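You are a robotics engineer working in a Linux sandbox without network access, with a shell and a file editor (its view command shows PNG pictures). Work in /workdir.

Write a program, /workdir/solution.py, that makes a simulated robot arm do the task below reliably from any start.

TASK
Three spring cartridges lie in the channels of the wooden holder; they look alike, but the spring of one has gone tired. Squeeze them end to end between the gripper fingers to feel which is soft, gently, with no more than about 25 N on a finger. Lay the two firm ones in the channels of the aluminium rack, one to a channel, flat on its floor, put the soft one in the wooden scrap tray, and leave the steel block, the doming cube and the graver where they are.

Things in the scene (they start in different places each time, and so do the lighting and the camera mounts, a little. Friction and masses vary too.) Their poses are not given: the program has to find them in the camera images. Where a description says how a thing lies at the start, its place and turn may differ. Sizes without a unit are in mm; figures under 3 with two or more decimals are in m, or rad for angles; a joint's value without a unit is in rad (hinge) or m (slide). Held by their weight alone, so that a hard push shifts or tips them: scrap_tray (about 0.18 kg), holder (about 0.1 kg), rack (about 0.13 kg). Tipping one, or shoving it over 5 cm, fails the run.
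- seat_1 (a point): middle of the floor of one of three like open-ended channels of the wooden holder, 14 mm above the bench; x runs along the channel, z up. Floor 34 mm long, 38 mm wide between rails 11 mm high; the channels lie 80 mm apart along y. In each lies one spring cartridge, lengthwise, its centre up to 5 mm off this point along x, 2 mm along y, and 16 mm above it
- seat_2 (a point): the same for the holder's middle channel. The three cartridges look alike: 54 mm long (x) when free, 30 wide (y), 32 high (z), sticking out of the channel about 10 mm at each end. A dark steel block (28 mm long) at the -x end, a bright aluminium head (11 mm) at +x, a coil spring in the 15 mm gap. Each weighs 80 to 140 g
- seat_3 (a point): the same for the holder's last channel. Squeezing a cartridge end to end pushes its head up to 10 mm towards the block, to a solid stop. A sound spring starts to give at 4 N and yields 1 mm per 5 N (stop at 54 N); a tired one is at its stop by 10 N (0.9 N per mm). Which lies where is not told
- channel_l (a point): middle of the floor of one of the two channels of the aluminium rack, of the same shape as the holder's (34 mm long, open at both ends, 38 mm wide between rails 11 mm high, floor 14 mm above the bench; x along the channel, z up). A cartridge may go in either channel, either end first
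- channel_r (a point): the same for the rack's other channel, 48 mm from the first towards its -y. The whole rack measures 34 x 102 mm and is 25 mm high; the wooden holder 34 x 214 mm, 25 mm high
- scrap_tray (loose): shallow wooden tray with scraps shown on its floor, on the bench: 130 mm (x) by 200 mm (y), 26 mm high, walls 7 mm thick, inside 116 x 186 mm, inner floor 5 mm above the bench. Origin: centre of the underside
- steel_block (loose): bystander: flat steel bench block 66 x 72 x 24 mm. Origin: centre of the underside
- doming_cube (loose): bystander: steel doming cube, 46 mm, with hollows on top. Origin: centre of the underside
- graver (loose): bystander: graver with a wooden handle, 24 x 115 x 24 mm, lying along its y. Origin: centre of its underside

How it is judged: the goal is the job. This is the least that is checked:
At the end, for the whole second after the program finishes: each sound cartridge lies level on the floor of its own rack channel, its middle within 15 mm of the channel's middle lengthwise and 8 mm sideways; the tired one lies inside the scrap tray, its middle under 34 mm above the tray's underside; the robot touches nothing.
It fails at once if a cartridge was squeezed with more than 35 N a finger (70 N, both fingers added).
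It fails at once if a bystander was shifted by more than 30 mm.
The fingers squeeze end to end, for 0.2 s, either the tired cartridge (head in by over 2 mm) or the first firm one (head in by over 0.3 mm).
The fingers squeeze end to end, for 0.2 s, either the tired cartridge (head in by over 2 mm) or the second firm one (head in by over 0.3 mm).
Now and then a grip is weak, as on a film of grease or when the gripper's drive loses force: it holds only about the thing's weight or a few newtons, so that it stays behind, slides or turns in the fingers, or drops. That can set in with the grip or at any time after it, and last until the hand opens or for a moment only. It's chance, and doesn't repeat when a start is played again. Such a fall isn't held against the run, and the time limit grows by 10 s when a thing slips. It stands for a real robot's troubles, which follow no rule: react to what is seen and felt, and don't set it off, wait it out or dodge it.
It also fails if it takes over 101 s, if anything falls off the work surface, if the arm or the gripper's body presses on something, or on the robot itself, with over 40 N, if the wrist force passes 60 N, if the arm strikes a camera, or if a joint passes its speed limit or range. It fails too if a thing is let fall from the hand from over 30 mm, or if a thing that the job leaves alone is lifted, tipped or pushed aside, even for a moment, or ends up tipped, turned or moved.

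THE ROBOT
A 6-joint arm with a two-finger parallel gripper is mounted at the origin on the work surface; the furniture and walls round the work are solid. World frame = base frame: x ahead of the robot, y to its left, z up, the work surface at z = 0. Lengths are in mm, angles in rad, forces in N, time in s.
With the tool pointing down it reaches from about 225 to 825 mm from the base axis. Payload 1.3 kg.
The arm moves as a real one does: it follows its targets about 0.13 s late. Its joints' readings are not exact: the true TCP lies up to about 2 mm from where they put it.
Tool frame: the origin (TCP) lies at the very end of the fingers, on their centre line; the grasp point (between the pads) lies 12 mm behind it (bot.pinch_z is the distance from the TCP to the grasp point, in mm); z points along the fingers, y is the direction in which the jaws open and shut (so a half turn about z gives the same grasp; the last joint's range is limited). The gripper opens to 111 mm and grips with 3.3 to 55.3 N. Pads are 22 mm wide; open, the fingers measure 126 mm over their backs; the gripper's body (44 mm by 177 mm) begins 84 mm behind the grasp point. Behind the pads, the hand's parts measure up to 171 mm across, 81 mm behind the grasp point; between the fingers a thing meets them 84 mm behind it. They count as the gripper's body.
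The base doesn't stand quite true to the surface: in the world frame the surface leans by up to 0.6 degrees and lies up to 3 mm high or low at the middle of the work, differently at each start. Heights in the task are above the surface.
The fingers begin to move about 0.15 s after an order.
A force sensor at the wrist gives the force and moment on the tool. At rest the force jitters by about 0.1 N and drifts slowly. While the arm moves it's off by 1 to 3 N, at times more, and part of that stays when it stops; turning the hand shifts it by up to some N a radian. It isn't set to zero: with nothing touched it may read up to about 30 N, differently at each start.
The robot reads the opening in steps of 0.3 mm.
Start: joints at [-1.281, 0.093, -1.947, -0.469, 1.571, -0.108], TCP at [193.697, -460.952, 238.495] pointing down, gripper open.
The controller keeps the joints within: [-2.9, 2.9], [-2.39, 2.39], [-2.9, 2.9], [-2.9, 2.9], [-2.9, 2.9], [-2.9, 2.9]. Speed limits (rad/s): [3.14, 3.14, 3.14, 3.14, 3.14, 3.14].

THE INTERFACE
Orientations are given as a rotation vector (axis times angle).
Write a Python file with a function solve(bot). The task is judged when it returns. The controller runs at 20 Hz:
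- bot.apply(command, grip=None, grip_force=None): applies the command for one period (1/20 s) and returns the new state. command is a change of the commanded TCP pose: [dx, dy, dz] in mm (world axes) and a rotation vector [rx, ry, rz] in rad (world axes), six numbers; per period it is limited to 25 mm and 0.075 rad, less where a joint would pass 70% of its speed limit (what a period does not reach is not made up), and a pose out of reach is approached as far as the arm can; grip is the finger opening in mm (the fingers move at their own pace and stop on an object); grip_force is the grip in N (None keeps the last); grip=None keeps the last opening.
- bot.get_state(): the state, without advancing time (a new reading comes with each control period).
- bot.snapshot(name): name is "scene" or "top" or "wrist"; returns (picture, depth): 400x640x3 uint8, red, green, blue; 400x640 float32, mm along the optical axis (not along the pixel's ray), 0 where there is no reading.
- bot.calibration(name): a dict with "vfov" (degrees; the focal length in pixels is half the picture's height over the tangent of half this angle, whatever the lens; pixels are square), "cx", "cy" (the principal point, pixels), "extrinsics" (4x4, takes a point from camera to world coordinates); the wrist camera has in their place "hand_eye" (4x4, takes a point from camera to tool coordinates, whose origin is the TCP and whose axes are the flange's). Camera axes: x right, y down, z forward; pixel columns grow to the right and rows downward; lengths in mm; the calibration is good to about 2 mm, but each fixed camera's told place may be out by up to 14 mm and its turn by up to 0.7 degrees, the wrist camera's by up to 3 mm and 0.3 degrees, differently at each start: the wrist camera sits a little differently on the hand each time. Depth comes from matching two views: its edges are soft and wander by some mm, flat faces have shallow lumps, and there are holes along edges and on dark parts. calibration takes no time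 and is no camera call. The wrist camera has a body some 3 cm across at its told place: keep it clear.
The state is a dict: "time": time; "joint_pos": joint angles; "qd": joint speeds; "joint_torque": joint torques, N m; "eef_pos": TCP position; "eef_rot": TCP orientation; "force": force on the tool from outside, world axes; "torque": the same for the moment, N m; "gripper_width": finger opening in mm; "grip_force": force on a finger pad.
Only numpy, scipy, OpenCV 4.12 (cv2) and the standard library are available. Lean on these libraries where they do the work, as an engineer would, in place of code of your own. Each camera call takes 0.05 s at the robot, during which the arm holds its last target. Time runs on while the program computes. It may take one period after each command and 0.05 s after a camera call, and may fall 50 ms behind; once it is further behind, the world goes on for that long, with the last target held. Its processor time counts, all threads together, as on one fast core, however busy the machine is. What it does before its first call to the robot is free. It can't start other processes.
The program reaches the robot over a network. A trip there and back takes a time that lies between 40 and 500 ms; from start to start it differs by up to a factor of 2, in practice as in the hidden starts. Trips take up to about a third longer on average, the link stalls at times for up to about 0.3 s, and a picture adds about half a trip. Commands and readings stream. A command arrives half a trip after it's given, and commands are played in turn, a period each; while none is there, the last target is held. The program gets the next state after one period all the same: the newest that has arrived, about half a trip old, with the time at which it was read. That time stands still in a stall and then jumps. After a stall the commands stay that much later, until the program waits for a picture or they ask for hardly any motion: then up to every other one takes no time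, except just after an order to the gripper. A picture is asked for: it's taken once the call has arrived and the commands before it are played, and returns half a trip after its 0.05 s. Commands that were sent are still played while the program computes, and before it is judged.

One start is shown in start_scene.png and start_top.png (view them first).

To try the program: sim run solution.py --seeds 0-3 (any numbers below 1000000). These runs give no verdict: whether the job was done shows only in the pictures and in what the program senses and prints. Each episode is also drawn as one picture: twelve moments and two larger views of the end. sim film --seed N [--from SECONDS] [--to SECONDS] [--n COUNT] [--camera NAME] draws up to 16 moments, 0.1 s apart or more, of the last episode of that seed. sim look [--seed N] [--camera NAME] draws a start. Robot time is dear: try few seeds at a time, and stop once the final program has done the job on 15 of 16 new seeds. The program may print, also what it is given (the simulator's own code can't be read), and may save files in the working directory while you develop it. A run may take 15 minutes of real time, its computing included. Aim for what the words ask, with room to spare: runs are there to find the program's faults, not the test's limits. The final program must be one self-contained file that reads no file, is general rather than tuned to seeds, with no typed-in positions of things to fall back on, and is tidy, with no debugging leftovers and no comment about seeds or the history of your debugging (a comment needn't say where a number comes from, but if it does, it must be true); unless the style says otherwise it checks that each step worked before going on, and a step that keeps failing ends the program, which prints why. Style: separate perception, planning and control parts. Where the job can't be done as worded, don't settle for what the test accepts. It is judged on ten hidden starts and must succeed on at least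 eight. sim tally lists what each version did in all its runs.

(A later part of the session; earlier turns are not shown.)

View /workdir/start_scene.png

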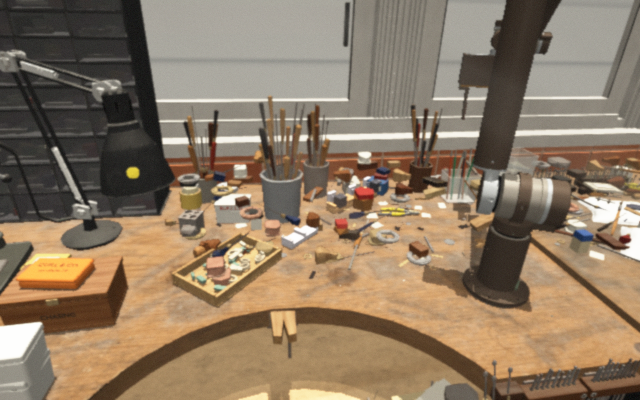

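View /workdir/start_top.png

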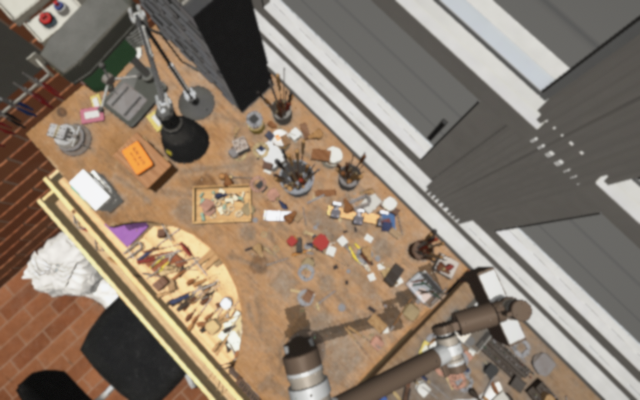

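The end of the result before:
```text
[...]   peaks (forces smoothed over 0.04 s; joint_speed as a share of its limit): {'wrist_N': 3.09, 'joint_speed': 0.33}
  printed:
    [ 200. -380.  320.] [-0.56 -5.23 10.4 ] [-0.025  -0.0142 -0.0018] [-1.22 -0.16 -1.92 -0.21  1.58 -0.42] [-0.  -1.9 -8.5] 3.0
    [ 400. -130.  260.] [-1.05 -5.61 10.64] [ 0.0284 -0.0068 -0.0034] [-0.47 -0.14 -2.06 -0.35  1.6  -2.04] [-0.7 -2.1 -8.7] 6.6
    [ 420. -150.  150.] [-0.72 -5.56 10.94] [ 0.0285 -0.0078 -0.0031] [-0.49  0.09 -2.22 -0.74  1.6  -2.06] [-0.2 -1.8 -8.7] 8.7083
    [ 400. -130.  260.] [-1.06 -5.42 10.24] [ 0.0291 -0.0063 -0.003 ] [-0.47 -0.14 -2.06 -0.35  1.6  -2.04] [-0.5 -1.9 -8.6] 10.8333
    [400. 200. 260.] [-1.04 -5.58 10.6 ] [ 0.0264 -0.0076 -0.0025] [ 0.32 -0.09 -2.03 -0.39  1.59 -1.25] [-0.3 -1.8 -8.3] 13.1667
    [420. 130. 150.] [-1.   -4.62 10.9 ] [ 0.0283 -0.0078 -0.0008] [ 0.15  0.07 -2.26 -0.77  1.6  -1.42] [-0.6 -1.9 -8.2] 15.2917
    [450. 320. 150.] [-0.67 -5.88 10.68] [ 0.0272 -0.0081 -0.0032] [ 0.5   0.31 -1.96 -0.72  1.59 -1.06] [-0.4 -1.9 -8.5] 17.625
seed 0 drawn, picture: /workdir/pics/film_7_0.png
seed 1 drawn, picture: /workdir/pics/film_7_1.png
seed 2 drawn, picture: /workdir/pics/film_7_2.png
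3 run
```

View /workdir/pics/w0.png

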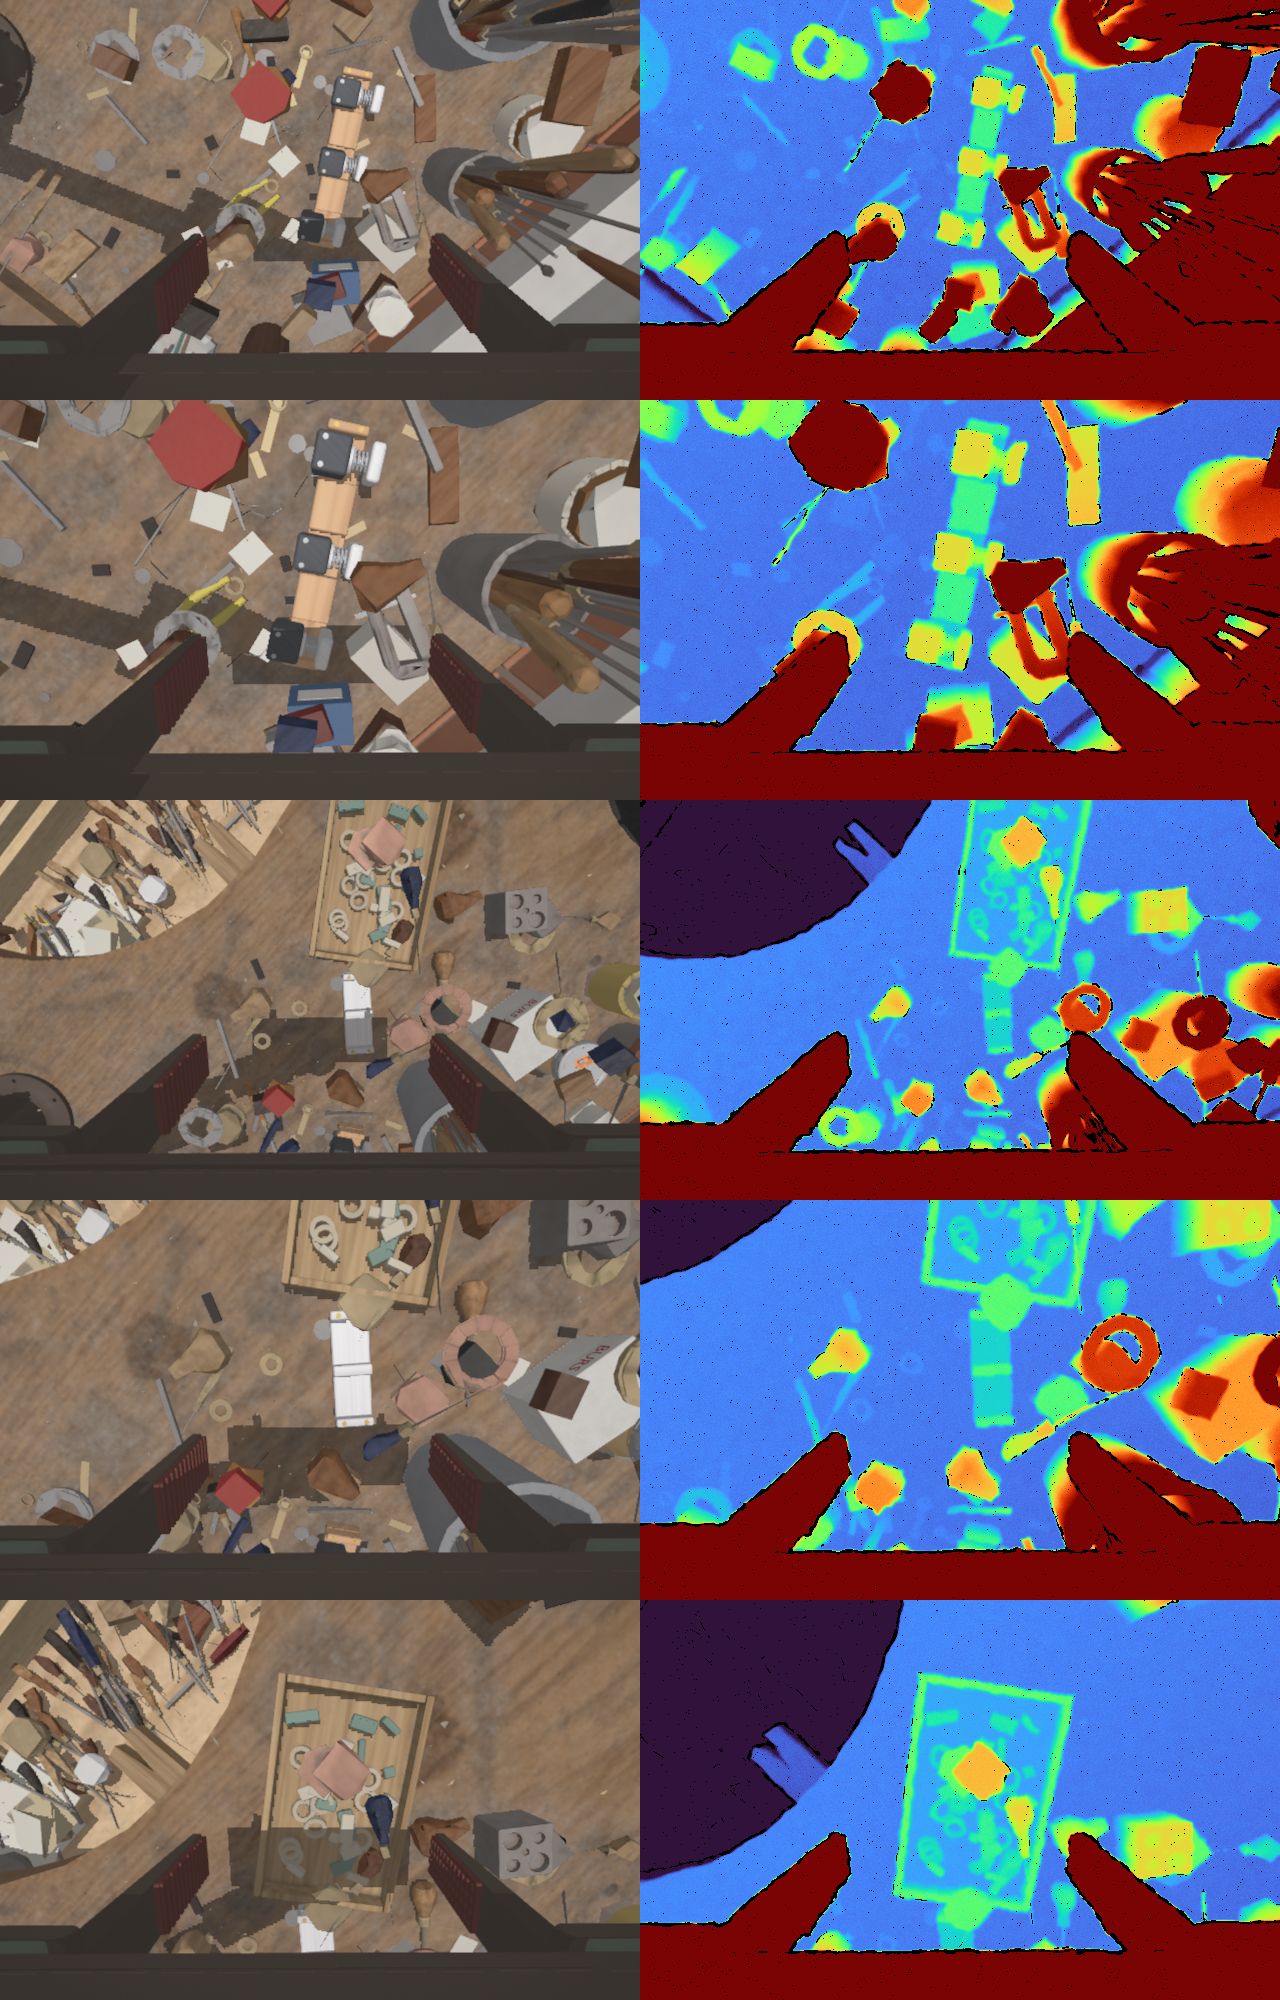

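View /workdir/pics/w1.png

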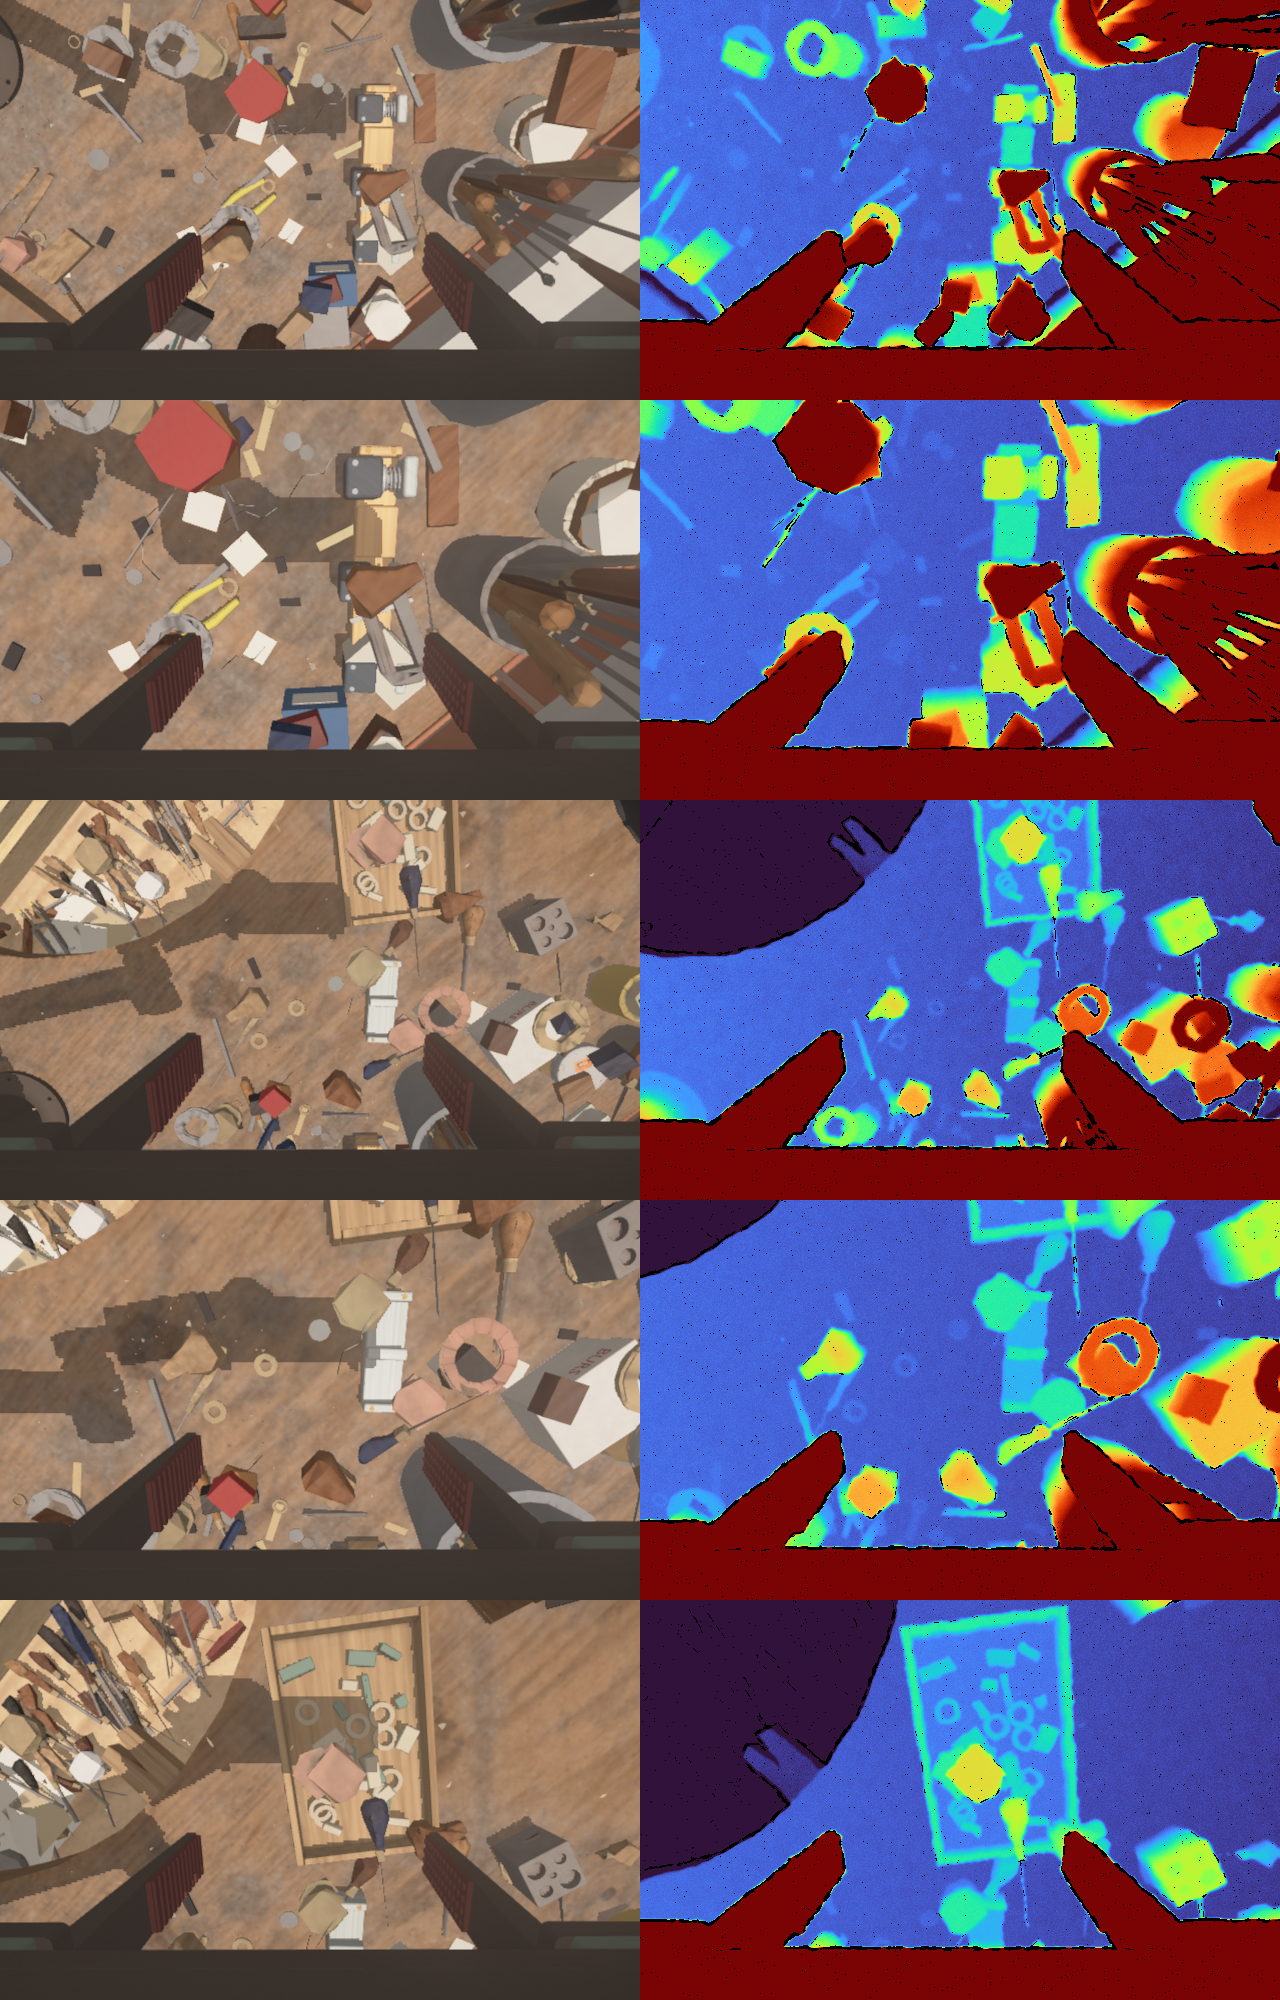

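```bash
cd /workdir; cat > l.py <<'E'
import pickle,glob,os,numpy as np
np.set_printoptions(precision=3,suppress=True,linewidth=200)
fs=sorted(glob.glob('d/w_*.pkl'),key=os.path.getmtime)
for fn in fs[:2]:
  o=pickle.load(open(fn,'rb'))
  for p,s in o['log'][:50:2]+o['log'][122:158]: print(round(s['time'],2),None if p is None else p.round(1),s['eef_pos'].round(1),s['joint_pos'],s['joint_torque'].round(1),s['force'].round(1))
  print()
E
python3 l.py
```

View /workdir/pics/film_7_0.png

View /workdir/pics/w2.png

```text
0.33 None [ 193.5 -456.4  228.7] [-1.279  0.104 -1.954 -0.46   1.573 -0.108] [ -0.  -10.6   8.1  -1.8  -0.   -0. ] [ 2.7  5.7 -8.5]
0.44 None [ 193.5 -456.5  228.6] [-1.279  0.104 -1.954 -0.46   1.573 -0.108] [ -0.  -10.6   8.1  -1.8  -0.   -0. ] [ 2.8  5.2 -8.5]
0.53 None [ 193.2 -455.5  227.1] [-1.279  0.105 -1.955 -0.458  1.573 -0.108] [ -0.  -10.6   8.1  -1.8  -0.   -0. ] [  2.6   6.2 -11.5]
0.63 None [ 193.5 -456.1  228.2] [-1.279  0.104 -1.954 -0.459  1.573 -0.108] [ -0.  -10.6   8.1  -1.8   0.   -0. ] [ 2.7  6.1 -9.9]
0.72 None [ 193.4 -456.2  228.2] [-1.279  0.104 -1.954 -0.459  1.573 -0.108] [ -0.  -10.6   8.1  -1.8  -0.    0. ] [ 2.3  5.3 -9.6]
0.85 [ 193.4 -455.4  228. ] [ 193.4 -456.   227.8] [-1.279  0.104 -1.954 -0.459  1.573 -0.108] [ -0.  -10.6   8.1  -1.8  -0.   -0. ] [  2.9   5.2 -10. ]
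0.94 [ 193.6 -452.5  231.5] [ 193.4 -455.8  227.6] [-1.279  0.105 -1.955 -0.458  1.573 -0.108] [ -0.  -10.6   8.1  -1.8   0.   -0. ] [  2.5   5.2 -10.7]
1.03 [ 194.1 -447.2  237.9] [ 193.6 -456.3  228.5] [-1.279  0.104 -1.954 -0.46   1.573 -0.108] [  0.4 -15.7   8.8  -2.   -0.1  -0.1] [ 3.2  5.6 -8.8]
1.15 [ 194.7 -440.2  246.5] [ 193.2 -455.5  232.4] [-1.279  0.095 -1.954 -0.457  1.573 -0.119] [  1.8 -17.6  10.2  -1.1  -0.1  -0.1] [  3.5   5.2 -10.1]
1.23 [ 195.4 -431.8  256.8] [ 192.3 -452.6  238.9] [-1.279  0.078 -1.955 -0.447  1.571 -0.134] [  1.8 -17.2  11.   -1.2  -0.1  -0.1] [  2.9   5.8 -10.6]
1.34 [ 196.3 -422.6  268. ] [ 192.  -446.8  249.8] [-1.276  0.049 -1.954 -0.427  1.571 -0.162] [  1.8 -16.   12.4  -1.1   0.   -0.1] [  2.3   6.  -11.3]
1.44 [ 197.1 -413.1  279.5] [ 192.3 -439.2  260.4] [-1.27   0.02  -1.954 -0.402  1.57  -0.195] [  1.8 -15.7  12.4  -1.2   0.1  -0.1] [  2.8   4.4 -10.4]
1.54 [ 197.9 -404.   290.7] [ 193.3 -430.5  271.7] [-1.263 -0.012 -1.952 -0.373  1.571 -0.231] [  1.7 -14.9  12.4  -1.1   0.1  -0.1] [  2.4   6.6 -10.1]
1.64 [ 198.6 -395.6  301. ] [ 194.2 -421.3  283.2] [-1.255 -0.044 -1.948 -0.342  1.571 -0.269] [  1.7 -14.3  12.6  -1.1   0.1  -0.1] [ 3.2  5.7 -8.2]
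1.75 [ 199.3 -388.5  309.6] [ 195.2 -411.4  295.6] [-1.247 -0.077 -1.943 -0.307  1.572 -0.309] [  1.6 -13.5  12.6  -1.1   0.1  -0.1] [  2.8   6.5 -10.3]
1.85 [ 199.7 -383.3  316. ] [ 196.  -402.8  306.3] [-1.239 -0.105 -1.937 -0.277  1.573 -0.344] [  1.6 -12.9  12.6  -1.1   0.1  -0.1] [  3.4   5.6 -10.4]
1.95 [ 200.  -380.4  319.5] [ 196.8 -395.5  315.5] [-1.233 -0.129 -1.93  -0.251  1.575 -0.374] [  1.6 -12.3  12.8  -1.2   0.1  -0.1] [  3.9   5.7 -10.4]
2.04 [ 200. -380.  320.] [ 198.  -390.4  322.9] [-1.227 -0.145 -1.923 -0.232  1.576 -0.395] [  1.6 -11.8  12.6  -1.1   0.1  -0.1] [  3.4   6.  -10. ]
2.14 [ 200. -380.  320.] [ 199.4 -386.7  328.2] [-1.222 -0.156 -1.918 -0.218  1.577 -0.41 ] [  1.6 -11.4  12.5  -1.1   0.1  -0.1] [ 2.1  6.4 -9.6]
2.25 [ 200. -380.  320.] [ 201.  -384.7  330.1] [-1.217 -0.16  -1.916 -0.213  1.578 -0.416] [  1.6 -11.9  12.8  -1.2   0.1  -0.1] [ 2.6  5.8 -9.6]
2.35 [ 200. -380.  320.] [ 201.9 -384.1  330.2] [-1.215 -0.16  -1.915 -0.212  1.578 -0.417] [  1.  -12.2  12.9  -1.2   0.1  -0.1] [  2.6   5.6 -10. ]
2.45 [ 200. -380.  320.] [ 201.9 -384.2  330.4] [-1.214 -0.16  -1.915 -0.212  1.578 -0.417] [ -0.1 -12.3  12.9  -1.2   0.1  -0.1] [  2.4   5.8 -10.2]
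2.55 [ 200. -380.  320.] [ 202.  -384.2  330.6] [-1.214 -0.16  -1.915 -0.212  1.578 -0.418] [ -1.2 -12.4  12.9  -1.2   0.1  -0.1] [  2.5   5.5 -10.2]
2.65 [ 200. -380.  320.] [ 202.1 -384.2  330.7] [-1.214 -0.16  -1.914 -0.212  1.578 -0.418] [ -1.7 -12.6  12.9  -1.3   0.1  -0.1] [  2.8   5.7 -10.1]
2.75 [ 200. -380.  320.] [ 201.7 -384.5  330.7] [-1.216 -0.16  -1.914 -0.212  1.578 -0.418] [ -1.7 -12.8  12.9  -1.3   0.1  -0.1] [  2.5   5.8 -10.3]
6.69 [ 400.1 -130.1  259.2] [ 400.3 -135.3  271. ] [-0.469 -0.133 -2.057 -0.345  1.6   -2.039] [ 1.6 -1.8 12.5 -3.1  0.1  0.1] [ 2.4  4.6 -9.8]
6.74 [ 400.6 -130.6  256.9] [ 400.3 -135.3  270.9] [-0.469 -0.133 -2.057 -0.345  1.6   -2.039] [ 1.6 -1.8 12.5 -3.1  0.1  0.1] [ 2.3  4.7 -9.9]
6.79 [ 401.2 -131.2  253.3] [ 400.4 -135.3  271. ] [-0.469 -0.133 -2.057 -0.345  1.6   -2.038] [ 1.6 -1.7 12.1 -3.1  0.1  0.1] [  2.3   4.5 -10. ]
6.84 [ 402.1 -132.1  248.6] [ 400.8 -135.4  271. ] [-0.469 -0.132 -2.057 -0.347  1.6   -2.038] [ 1.4 -1.5 10.9 -3.1  0.1  0.1] [ 2.3  4.6 -9.7]
6.89 [ 403.1 -133.1  242.8] [ 401.7 -135.9  270.8] [-0.469 -0.13  -2.057 -0.351  1.6   -2.038] [ 1.  -1.3  8.2 -3.2  0.1  0.1] [ 2.2  4.4 -9. ]
6.92 [ 404.3 -134.3  236.2] [ 402.9 -136.5  270.7] [-0.469 -0.128 -2.057 -0.356  1.6   -2.038] [ 0.6 -1.3  6.  -3.1  0.1  0. ] [ 1.4  5.  -9.2]
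6.98 [ 405.6 -135.6  229. ] [ 405.  -137.6  269.1] [-0.469 -0.123 -2.061 -0.371  1.6   -2.038] [-0.3 -0.6  5.1 -2.7  0.2 -0.1] [ 2.6  4.5 -8.2]
7.03 [ 407.  -137.   221.3] [ 405.7 -137.9  264.3] [-0.469 -0.115 -2.069 -0.385  1.6   -2.039] [-1.1 -1.1  5.6 -3.   0.1 -0.1] [ 3.1  3.6 -8.8]
7.08 [ 408.5 -138.5  213.2] [ 406.2 -138.2  257.8] [-0.469 -0.105 -2.08  -0.402  1.6   -2.04 ] [-1.9 -1.8  6.2 -3.2  0.1 -0.1] [ 2.4  4.7 -9.5]
7.13 [ 410. -140.  205.] [ 407.6 -138.8  251.6] [-0.469 -0.094 -2.091 -0.424  1.6   -2.041] [-2.  -1.6  5.9 -3.1  0.1 -0.1] [ 1.7  5.2 -8.5]
7.19 [ 411.5 -141.5  196.8] [ 409.2 -140.3  243.5] [-0.47  -0.08  -2.104 -0.452  1.6   -2.043] [-1.7 -1.7  5.7 -3.1  0.2 -0.1] [ 2.2  4.8 -8.3]
7.23 [ 413.  -143.   188.7] [ 410.4 -141.3  237.2] [-0.471 -0.068 -2.114 -0.474  1.6   -2.044] [-1.8 -1.9  5.8 -3.1  0.1 -0.1] [  2.2   5.9 -10. ]
7.29 [ 414.4 -144.4  181. ] [ 412.1 -142.9  227.8] [-0.472 -0.049 -2.129 -0.506  1.6   -2.046] [-1.7 -2.2  5.8 -3.2  0.1 -0.1] [  1.7   4.4 -10.2]
7.34 [ 415.7 -145.7  173.8] [ 413.6 -144.3  219.7] [-0.473 -0.033 -2.141 -0.534  1.6   -2.047] [-1.7 -2.4  5.7 -3.1  0.1 -0.1] [ 3.9  4.  -9.5]
7.38 [ 416.9 -146.9  167.2] [ 414.9 -145.5  212.9] [-0.475 -0.018 -2.15  -0.558  1.6   -2.048] [-1.7 -2.6  5.7 -3.2  0.1 -0.1] [ 2.2  4.9 -9.4]
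7.42 [ 417.9 -147.9  161.4] [ 415.8 -146.5  207.4] [-0.476 -0.007 -2.158 -0.577  1.6   -2.049] [-1.7 -2.7  5.6 -3.2  0.1 -0.1] [ 1.4  5.  -9.4]
7.49 [ 418.8 -148.8  156.7] [ 417.9 -148.6  195.7] [-0.478  0.019 -2.173 -0.618  1.6   -2.051] [-1.7 -3.1  5.5 -3.2  0.1 -0.1] [ 2.2  5.  -8.9]
7.54 [ 419.4 -149.4  153.1] [ 419.2 -149.9  188.4] [-0.479  0.036 -2.182 -0.644  1.6   -2.052] [-1.7 -3.4  5.5 -3.2  0.1 -0.1] [  2.8   5.3 -10.3]
7.59 [ 419.9 -149.9  150.8] [ 420.4 -151.   181.8] [-0.48   0.052 -2.19  -0.667  1.6   -2.054] [-1.7 -3.6  5.4 -3.2  0.1 -0.1] [  2.5   4.5 -10.4]
7.62 [ 420. -150.  150.] [ 420.9 -151.5  178.8] [-0.481  0.059 -2.194 -0.677  1.6   -2.054] [-1.7 -3.8  5.4 -3.2  0.1 -0.1] [  2.3   4.5 -10.5]
7.69 [ 420. -150.  150.] [ 422.1 -152.9  171.2] [-0.482  0.078 -2.202 -0.704  1.6   -2.055] [-1.6 -4.1  5.3 -3.2  0.1 -0.1] [ 1.8  4.9 -9.8]
7.73 [ 420. -150.  150.] [ 422.6 -153.4  168. ] [-0.482  0.085 -2.206 -0.715  1.6   -2.056] [-1.7 -4.3  5.2 -3.2  0.1 -0.1] [ 2.3  5.2 -9.9]
7.78 [ 420. -150.  150.] [ 422.6 -153.9  165.1] [-0.483  0.092 -2.21  -0.724  1.6   -2.057] [-1.6 -4.3  5.3 -3.2  0.1 -0.1] [  2.8   5.  -10.4]
7.84 [ 420. -150.  150.] [ 422.3 -154.2  163.2] [-0.484  0.095 -2.212 -0.73   1.6   -2.057] [-1.7 -4.1  5.2 -3.2  0.1 -0.1] [ 2.6  4.7 -9.9]
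7.89 [ 420. -150.  150.] [ 422.2 -154.5  162.6] [-0.485  0.096 -2.214 -0.733  1.6   -2.057] [-1.7 -3.8  5.  -3.2  0.1 -0.1] [ 2.7  4.8 -9.6]
7.94 [ 420. -150.  150.] [ 421.9 -154.7  162.3] [-0.486  0.097 -2.215 -0.734  1.6   -2.057] [-1.7 -3.7  5.  -3.1  0.1 -0.1] [ 2.4  4.8 -9.5]
7.99 [ 420. -150.  150.] [ 421.6 -154.9  162. ] [-0.486  0.097 -2.215 -0.735  1.6   -2.058] [-1.7 -3.7  5.  -3.1  0.1 -0.1] [ 2.1  4.3 -9.9]
8.04 [ 420. -150.  150.] [ 421.3 -155.   161.8] [-0.487  0.097 -2.216 -0.735  1.6   -2.058] [-1.7 -3.7  5.  -3.1  0.1 -0.1] [ 2.3  4.7 -9.9]
8.07 [ 420. -150.  150.] [ 421.2 -155.1  161.7] [-0.487  0.097 -2.216 -0.735  1.6   -2.058] [-1.7 -3.7  5.  -3.1  0.1 -0.1] [ 2.6  4.9 -9.8]
8.14 [ 420. -150.  150.] [ 420.9 -155.2  161.5] [-0.488  0.097 -2.217 -0.735  1.6   -2.058] [-1.7 -3.6  5.  -3.1  0.1 -0.1] [ 2.3  4.5 -9.6]
8.19 [ 420. -150.  150.] [ 420.8 -155.2  161.4] [-0.488  0.097 -2.217 -0.735  1.6   -2.058] [-1.7 -3.6  5.  -3.1  0.1 -0.1] [ 2.5  4.8 -9.6]
8.23 [ 420. -150.  150.] [ 420.7 -155.3  161.3] [-0.488  0.097 -2.217 -0.735  1.6   -2.058] [-1.7 -3.6  5.  -3.1  0.1 -0.1] [ 2.6  4.7 -9.6]
8.28 [ 420. -150.  150.] [ 420.6 -155.3  161.3] [-0.488  0.097 -2.217 -0.735  1.6   -2.058] [-1.7 -3.5  5.  -3.1  0.1 -0.1] [ 2.5  4.6 -9.9]
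8.33 [ 420. -150.  150.] [ 420.5 -155.3  161.2] [-0.488  0.097 -2.217 -0.735  1.6   -2.058] [-1.7 -3.5  4.9 -3.1  0.1 -0.1] [ 2.6  4.2 -9.7]
8.39 [ 420. -150.  150.] [ 420.5 -155.3  161.2] [-0.488  0.097 -2.218 -0.735  1.6   -2.058] [-1.7 -3.4  5.  -3.1  0.1 -0.1] [ 2.4  4.4 -9.6]
8.43 [ 420. -150.  150.] [ 420.4 -155.3  161.2] [-0.489  0.097 -2.218 -0.735  1.6   -2.058] [-1.7 -3.4  5.  -3.1  0.1 -0.1] [ 2.3  4.4 -9.7]

0.46 None [ 190.4 -459.8  236.9] [-1.285  0.093 -1.947 -0.459  1.568 -0.108] [  0.1 -16.5  12.   -1.6  -0.    0. ] [ 0.6 -5.4 -2.5]
0.53 None [ 190.4 -459.8  237. ] [-1.285  0.093 -1.947 -0.459  1.568 -0.108] [  0.1 -16.4  12.   -1.6   0.    0. ] [ 0.9 -5.1 -2.4]
0.66 None [ 190.4 -459.8  236.9] [-1.285  0.093 -1.947 -0.459  1.568 -0.108] [  0.1 -16.5  12.   -1.6   0.    0. ] [ 0.9 -5.3 -2.5]
0.76 None [ 190.4 -459.8  237. ] [-1.285  0.093 -1.947 -0.459  1.568 -0.108] [  0.1 -16.5  12.   -1.6   0.    0. ] [ 0.5 -5.1 -2.5]
0.86 None [ 190.5 -459.9  237. ] [-1.285  0.093 -1.947 -0.459  1.568 -0.108] [  0.1 -16.4  12.   -1.6   0.   -0. ] [ 0.7 -5.2 -2.4]
0.96 [ 190.5 -459.5  237.4] [ 190.4 -459.8  237. ] [-1.285  0.093 -1.947 -0.459  1.568 -0.108] [  0.1 -16.4  12.   -1.6   0.    0. ] [ 0.8 -5.  -2.4]
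1.05 [ 190.9 -456.4  240.5] [ 190.4 -459.8  237. ] [-1.285  0.093 -1.947 -0.459  1.568 -0.108] [  0.1 -16.4  12.   -1.6   0.   -0. ] [ 0.8 -5.3 -2.4]
1.15 [ 191.5 -450.9  246.3] [ 190.4 -459.8  237. ] [-1.285  0.093 -1.947 -0.459  1.568 -0.108] [  1.  -17.3  11.9  -1.8   0.1  -0.1] [ 0.6 -5.4 -2.9]
1.24 [ 192.4 -443.4  254. ] [ 190.4 -459.5  239.6] [-1.284  0.087 -1.947 -0.459  1.567 -0.114] [  2.1 -17.3  11.4  -1.1   0.1  -0.1] [ 0.6 -5.6 -2.6]
1.36 [ 193.5 -434.6  263.2] [ 191.9 -455.2  245.6] [-1.28   0.071 -1.947 -0.447  1.568 -0.134] [  1.9 -17.   10.3  -1.2   0.1  -0.1] [ 1.4 -5.4 -2.4]
1.43 [ 194.6 -424.9  273.3] [ 193.4 -451.2  251.2] [-1.275  0.056 -1.947 -0.435  1.569 -0.151] [  1.8 -16.4   9.5  -1.1   0.1  -0.1] [ 2.8 -4.4 -3.6]
1.55 [ 195.8 -414.9  283.7] [ 195.4 -442.3  260.9] [-1.266  0.027 -1.947 -0.408  1.571 -0.186] [  1.8 -15.9   8.9  -1.1   0.1  -0.1] [ 0.8 -4.8 -2.3]
1.65 [ 197.  -405.3  293.7] [ 196.7 -433.   270.3] [-1.258 -0.002 -1.947 -0.38   1.571 -0.221] [  1.8 -15.3   9.6  -1.1   0.1  -0.1] [ 0.  -3.7 -2.9]
1.76 [ 198.  -396.4  302.9] [ 197.9 -421.8  280.6] [-1.248 -0.036 -1.947 -0.347  1.572 -0.261] [  1.7 -14.4  11.4  -1.1   0.1  -0.1] [-0.1 -5.4 -2.5]
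1.85 [ 198.9 -389.   310.7] [ 198.7 -411.8  288.6] [-1.24  -0.063 -1.947 -0.317  1.573 -0.295] [  1.7 -13.9  12.8  -1.2   0.1  -0.1] [ 1.4 -4.4 -0.3]
1.94 [ 199.6 -383.4  316.4] [ 199.7 -403.   297.3] [-1.232 -0.089 -1.944 -0.289  1.573 -0.327] [  1.7 -13.3  12.6  -1.1   0.1  -0.1] [ 2.5 -3.8 -3. ]
2.05 [ 200.  -380.4  319.6] [ 200.8 -394.1  307. ] [-1.223 -0.116 -1.938 -0.258  1.574 -0.361] [  1.6 -12.2  12.6  -1.1   0.1  -0.1] [ 0.6 -4.5 -2. ]
2.15 [ 200. -380.  320.] [ 201.8 -387.9  313.8] [-1.216 -0.133 -1.933 -0.237  1.575 -0.385] [  1.7 -12.2  12.7  -1.1   0.1  -0.1] [ 1.  -3.9 -2.7]
2.25 [ 200. -380.  320.] [ 202.6 -383.5  318.7] [-1.212 -0.146 -1.929 -0.221  1.576 -0.402] [  1.6 -11.7  12.6  -1.1   0.1  -0.1] [ 1.8 -4.7 -2.6]
2.35 [ 200. -380.  320.] [ 203.  -381.6  321. ] [-1.209 -0.151 -1.926 -0.213  1.576 -0.41 ] [  1.6 -11.8  12.6  -1.1   0.1  -0.1] [ 0.9 -4.9 -2.1]
2.46 [ 200. -380.  320.] [ 203.  -381.   321.1] [-1.209 -0.152 -1.926 -0.211  1.576 -0.412] [  1.7 -12.3  12.9  -1.2   0.1  -0.1] [ 0.8 -5.  -2.5]
2.55 [ 200. -380.  320.] [ 203.1 -381.   321.2] [-1.209 -0.152 -1.926 -0.211  1.576 -0.413] [  1.7 -12.2  12.8  -1.2   0.1  -0.1] [ 0.8 -5.  -2.6]
2.65 [ 200. -380.  320.] [ 203.1 -381.   321.3] [-1.209 -0.152 -1.926 -0.211  1.577 -0.413] [  1.7 -12.2  12.8  -1.2   0.1  -0.1] [ 0.8 -4.9 -2.4]
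2.75 [ 200. -380.  320.] [ 203.2 -381.1  321.4] [-1.209 -0.152 -1.925 -0.211  1.577 -0.413] [  1.7 -12.2  12.8  -1.2   0.1  -0.1] [ 1.  -5.1 -2.5]
2.85 [ 200. -380.  320.] [ 203.2 -381.1  321.4] [-1.209 -0.152 -1.925 -0.211  1.577 -0.413] [  1.7 -12.3  12.8  -1.2   0.1  -0.1] [ 1.  -5.  -2.4]
6.84 [ 400.1 -130.1  259.2] [ 403.2 -131.1  261.5] [-0.446 -0.119 -2.077 -0.381  1.579 -2.022] [-1.6 -1.9 12.4 -3.1 -0.1  0.2] [ 0.3 -4.4 -2.4]
6.92 [ 400.6 -130.6  256.9] [ 403.2 -131.2  261.6] [-0.446 -0.119 -2.077 -0.381  1.579 -2.021] [-1.6 -1.9 12.4 -3.1 -0.1  0.1] [ 0.3 -4.2 -2.4]
6.97 [ 401.2 -131.2  253.3] [ 403.2 -131.2  261.5] [-0.446 -0.119 -2.077 -0.381  1.579 -2.021] [-1.6 -1.9 12.4 -3.1 -0.1  0.1] [ 0.5 -4.3 -2.1]
7.02 [ 402.1 -132.1  248.6] [ 403.2 -131.2  261.5] [-0.446 -0.119 -2.077 -0.381  1.579 -2.021] [-1.7 -1.  12.  -3.2 -0.1  0.2] [ 0.5 -4.3 -2.3]
7.07 [ 403.1 -133.1  242.8] [ 403.7 -131.4  261.6] [-0.446 -0.118 -2.077 -0.383  1.579 -2.021] [-1.8 -1.4 10.6 -3.1 -0.1  0.1] [ 0.5 -4.4 -2.3]
7.12 [ 404.3 -134.3  236.2] [ 405.1 -132.3  261.4] [-0.446 -0.116 -2.077 -0.389  1.579 -2.021] [-1.7 -1.3  7.1 -3.2 -0.1  0.1] [-0.2 -3.5 -1.7]
7.16 [ 405.6 -135.6  229. ] [ 406.4 -133.   261. ] [-0.447 -0.113 -2.077 -0.396  1.579 -2.021] [-1.8 -1.4  5.7 -3.  -0.1  0. ] [-0.  -3.2 -2.1]
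7.2 [ 407.  -137.   221.3] [ 407.8 -134.   259.6] [-0.447 -0.108 -2.08  -0.407  1.579 -2.021] [-1.7 -0.7  5.1 -2.8 -0.1 -0.1] [-0.1 -4.2 -1.6]
7.27 [ 408.5 -138.5  213.2] [ 408.5 -134.8  252.8] [-0.448 -0.097 -2.091 -0.426  1.579 -2.022] [-1.8 -1.5  5.9 -3.1 -0.1 -0.1] [ 0.5 -5.4 -2.3]
7.32 [ 410. -140.  205.] [ 409.2 -135.7  246.4] [-0.449 -0.087 -2.102 -0.445  1.579 -2.023] [-1.7 -1.8  6.1 -3.2 -0.1 -0.1] [-0.3 -5.3 -2.3]
7.35 [ 411.5 -141.5  196.8] [ 410.  -136.5  242.2] [-0.45  -0.079 -2.109 -0.461  1.579 -2.024] [-1.7 -1.7  5.8 -3.1 -0.1 -0.1] [-1.  -4.9 -1.6]
7.42 [ 413.  -143.   188.7] [ 411.9 -138.3  232.9] [-0.452 -0.061 -2.124 -0.494  1.579 -2.026] [-1.7 -1.8  5.7 -3.1 -0.2 -0.1] [ 0.5 -4.7 -2.1]
7.47 [ 414.4 -144.4  181. ] [ 413.3 -139.7  225.1] [-0.454 -0.045 -2.135 -0.52   1.579 -2.027] [-1.7 -2.1  5.7 -3.1 -0.1 -0.1] [ 1.2 -5.2 -0.8]
7.51 [ 415.7 -145.7  173.8] [ 414.5 -140.9  218.4] [-0.455 -0.031 -2.145 -0.544  1.579 -2.029] [-1.7 -2.3  5.7 -3.1 -0.2 -0.1] [ 0.2 -5.5 -1.5]
7.58 [ 416.9 -146.9  167.2] [ 416.5 -142.9  207.6] [-0.457 -0.008 -2.16  -0.582  1.579 -2.031] [-1.6 -2.7  5.6 -3.1 -0.1 -0.1] [-0.1 -4.7 -2.4]
7.62 [ 417.9 -147.9  161.4] [ 417.3 -144.   200.9] [-0.458  0.006 -2.169 -0.603  1.579 -2.032] [-1.6 -3.6  5.8 -3.3 -0.1 -0.1] [-0.2 -4.9 -3.6]
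7.66 [ 418.8 -148.8  156.7] [ 418.3 -145.   195.1] [-0.459  0.019 -2.177 -0.624  1.579 -2.033] [-1.6 -2.6  5.7 -3.3 -0.1 -0.1] [-0.9 -5.4 -1.8]
7.72 [ 419.4 -149.4  153.1] [ 420.3 -146.7  187.3] [-0.461  0.038 -2.187 -0.655  1.579 -2.034] [-1.6 -2.8  5.1 -3.1 -0.1 -0.1] [ 0.8 -4.6 -1.5]
7.75 [ 419.9 -149.9  150.8] [ 421.1 -147.6  182.5] [-0.462  0.05  -2.192 -0.671  1.579 -2.035] [-1.6 -3.1  5.3 -3.1 -0.1 -0.1] [-0.2 -5.9 -1. ]
7.82 [ 420. -150.  150.] [ 422.4 -149.1  173.4] [-0.463  0.071 -2.203 -0.702  1.579 -2.037] [-1.6 -3.7  5.4 -3.2 -0.1 -0.1] [-0.6 -4.1 -0.8]
7.88 [ 420. -150.  150.] [ 423.6 -150.3  166.6] [-0.465  0.088 -2.21  -0.726  1.579 -2.038] [-1.6 -4.   5.2 -3.2 -0.1 -0.1] [ 0.4 -4.1 -2.8]
7.92 [ 420. -150.  150.] [ 424.2 -151.   162.5] [-0.465  0.099 -2.214 -0.741  1.579 -2.039] [-1.6 -4.2  5.2 -3.2 -0.1 -0.1] [-0.3 -5.  -2. ]
7.97 [ 420. -150.  150.] [ 424.8 -151.7  158.1] [-0.466  0.11  -2.219 -0.756  1.579 -2.04 ] [-1.6 -4.5  5.1 -3.2 -0.1 -0.1] [ 0.9 -4.2 -2.1]
8.03 [ 420. -150.  150.] [ 424.8 -152.1  155.4] [-0.467  0.116 -2.222 -0.764  1.579 -2.04 ] [-1.6 -4.5  5.1 -3.2 -0.1 -0.1] [ 0.2 -3.6 -2.4]
8.04 [ 420. -150.  150.] [ 424.7 -152.1  154.7] [-0.467  0.117 -2.223 -0.766  1.579 -2.041] [-1.6 -4.5  5.1 -3.2 -0.1 -0.1] [ 0.  -4.4 -3. ]
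8.12 [ 420. -150.  150.] [ 424.5 -152.2  153.2] [-0.468  0.12  -2.226 -0.772  1.579 -2.041] [-1.5 -4.   4.9 -3.2 -0.1 -0.1] [ 0.8 -4.5 -2.3]
8.17 [ 420. -150.  150.] [ 424.4 -152.1  152.9] [-0.468  0.12  -2.227 -0.773  1.579 -2.041] [-1.4 -3.8  4.8 -3.1 -0.1 -0.1] [ 0.6 -4.4 -2.2]
8.22 [ 420. -150.  150.] [ 424.2 -152.   152.7] [-0.468  0.12  -2.228 -0.774  1.579 -2.041] [-1.3 -3.8  4.8 -3.1 -0.1 -0.1] [ 0.5 -4.1 -2.6]
8.26 [ 420. -150.  150.] [ 424.  -151.9  152.4] [-0.468  0.12  -2.228 -0.774  1.579 -2.041] [-1.2 -3.8  4.8 -3.1 -0.1 -0.1] [ 0.4 -4.5 -2.3]
8.32 [ 420. -150.  150.] [ 423.8 -151.8  152.2] [-0.468  0.12  -2.229 -0.774  1.579 -2.042] [-1.1 -3.8  4.8 -3.1 -0.1 -0.1] [ 0.2 -4.5 -2.3]
8.36 [ 420. -150.  150.] [ 423.7 -151.7  152.1] [-0.468  0.121 -2.229 -0.774  1.579 -2.042] [-1.  -3.8  4.8 -3.1 -0.1 -0.1] [ 0.5 -4.6 -2.3]
8.42 [ 420. -150.  150.] [ 423.5 -151.7  152. ] [-0.468  0.12  -2.229 -0.774  1.579 -2.042] [-0.9 -3.8  4.8 -3.1 -0.1 -0.1] [ 0.5 -4.5 -1.9]
8.47 [ 420. -150.  150.] [ 423.4 -151.6  151.9] [-0.468  0.12  -2.23  -0.774  1.579 -2.042] [-0.7 -3.7  4.8 -3.1 -0.1 -0.1] [ 0.6 -4.5 -2.4]
8.5 [ 420. -150.  150.] [ 423.4 -151.6  151.9] [-0.468  0.12  -2.23  -0.774  1.579 -2.042] [-0.7 -3.7  4.8 -3.1 -0.1 -0.1] [ 0.7 -4.4 -2.2]
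8.57 [ 420. -150.  150.] [ 423.3 -151.5  151.8] [-0.468  0.12  -2.23  -0.774  1.579 -2.042] [-0.5 -3.6  4.8 -3.1 -0.1 -0.1] [ 0.4 -4.5 -2.3]
8.62 [ 420. -150.  150.] [ 423.3 -151.5  151.8] [-0.468  0.121 -2.23  -0.774  1.579 -2.042] [-0.4 -3.6  4.8 -3.1 -0.1 -0.1] [ 0.7 -4.5 -2.2]
```

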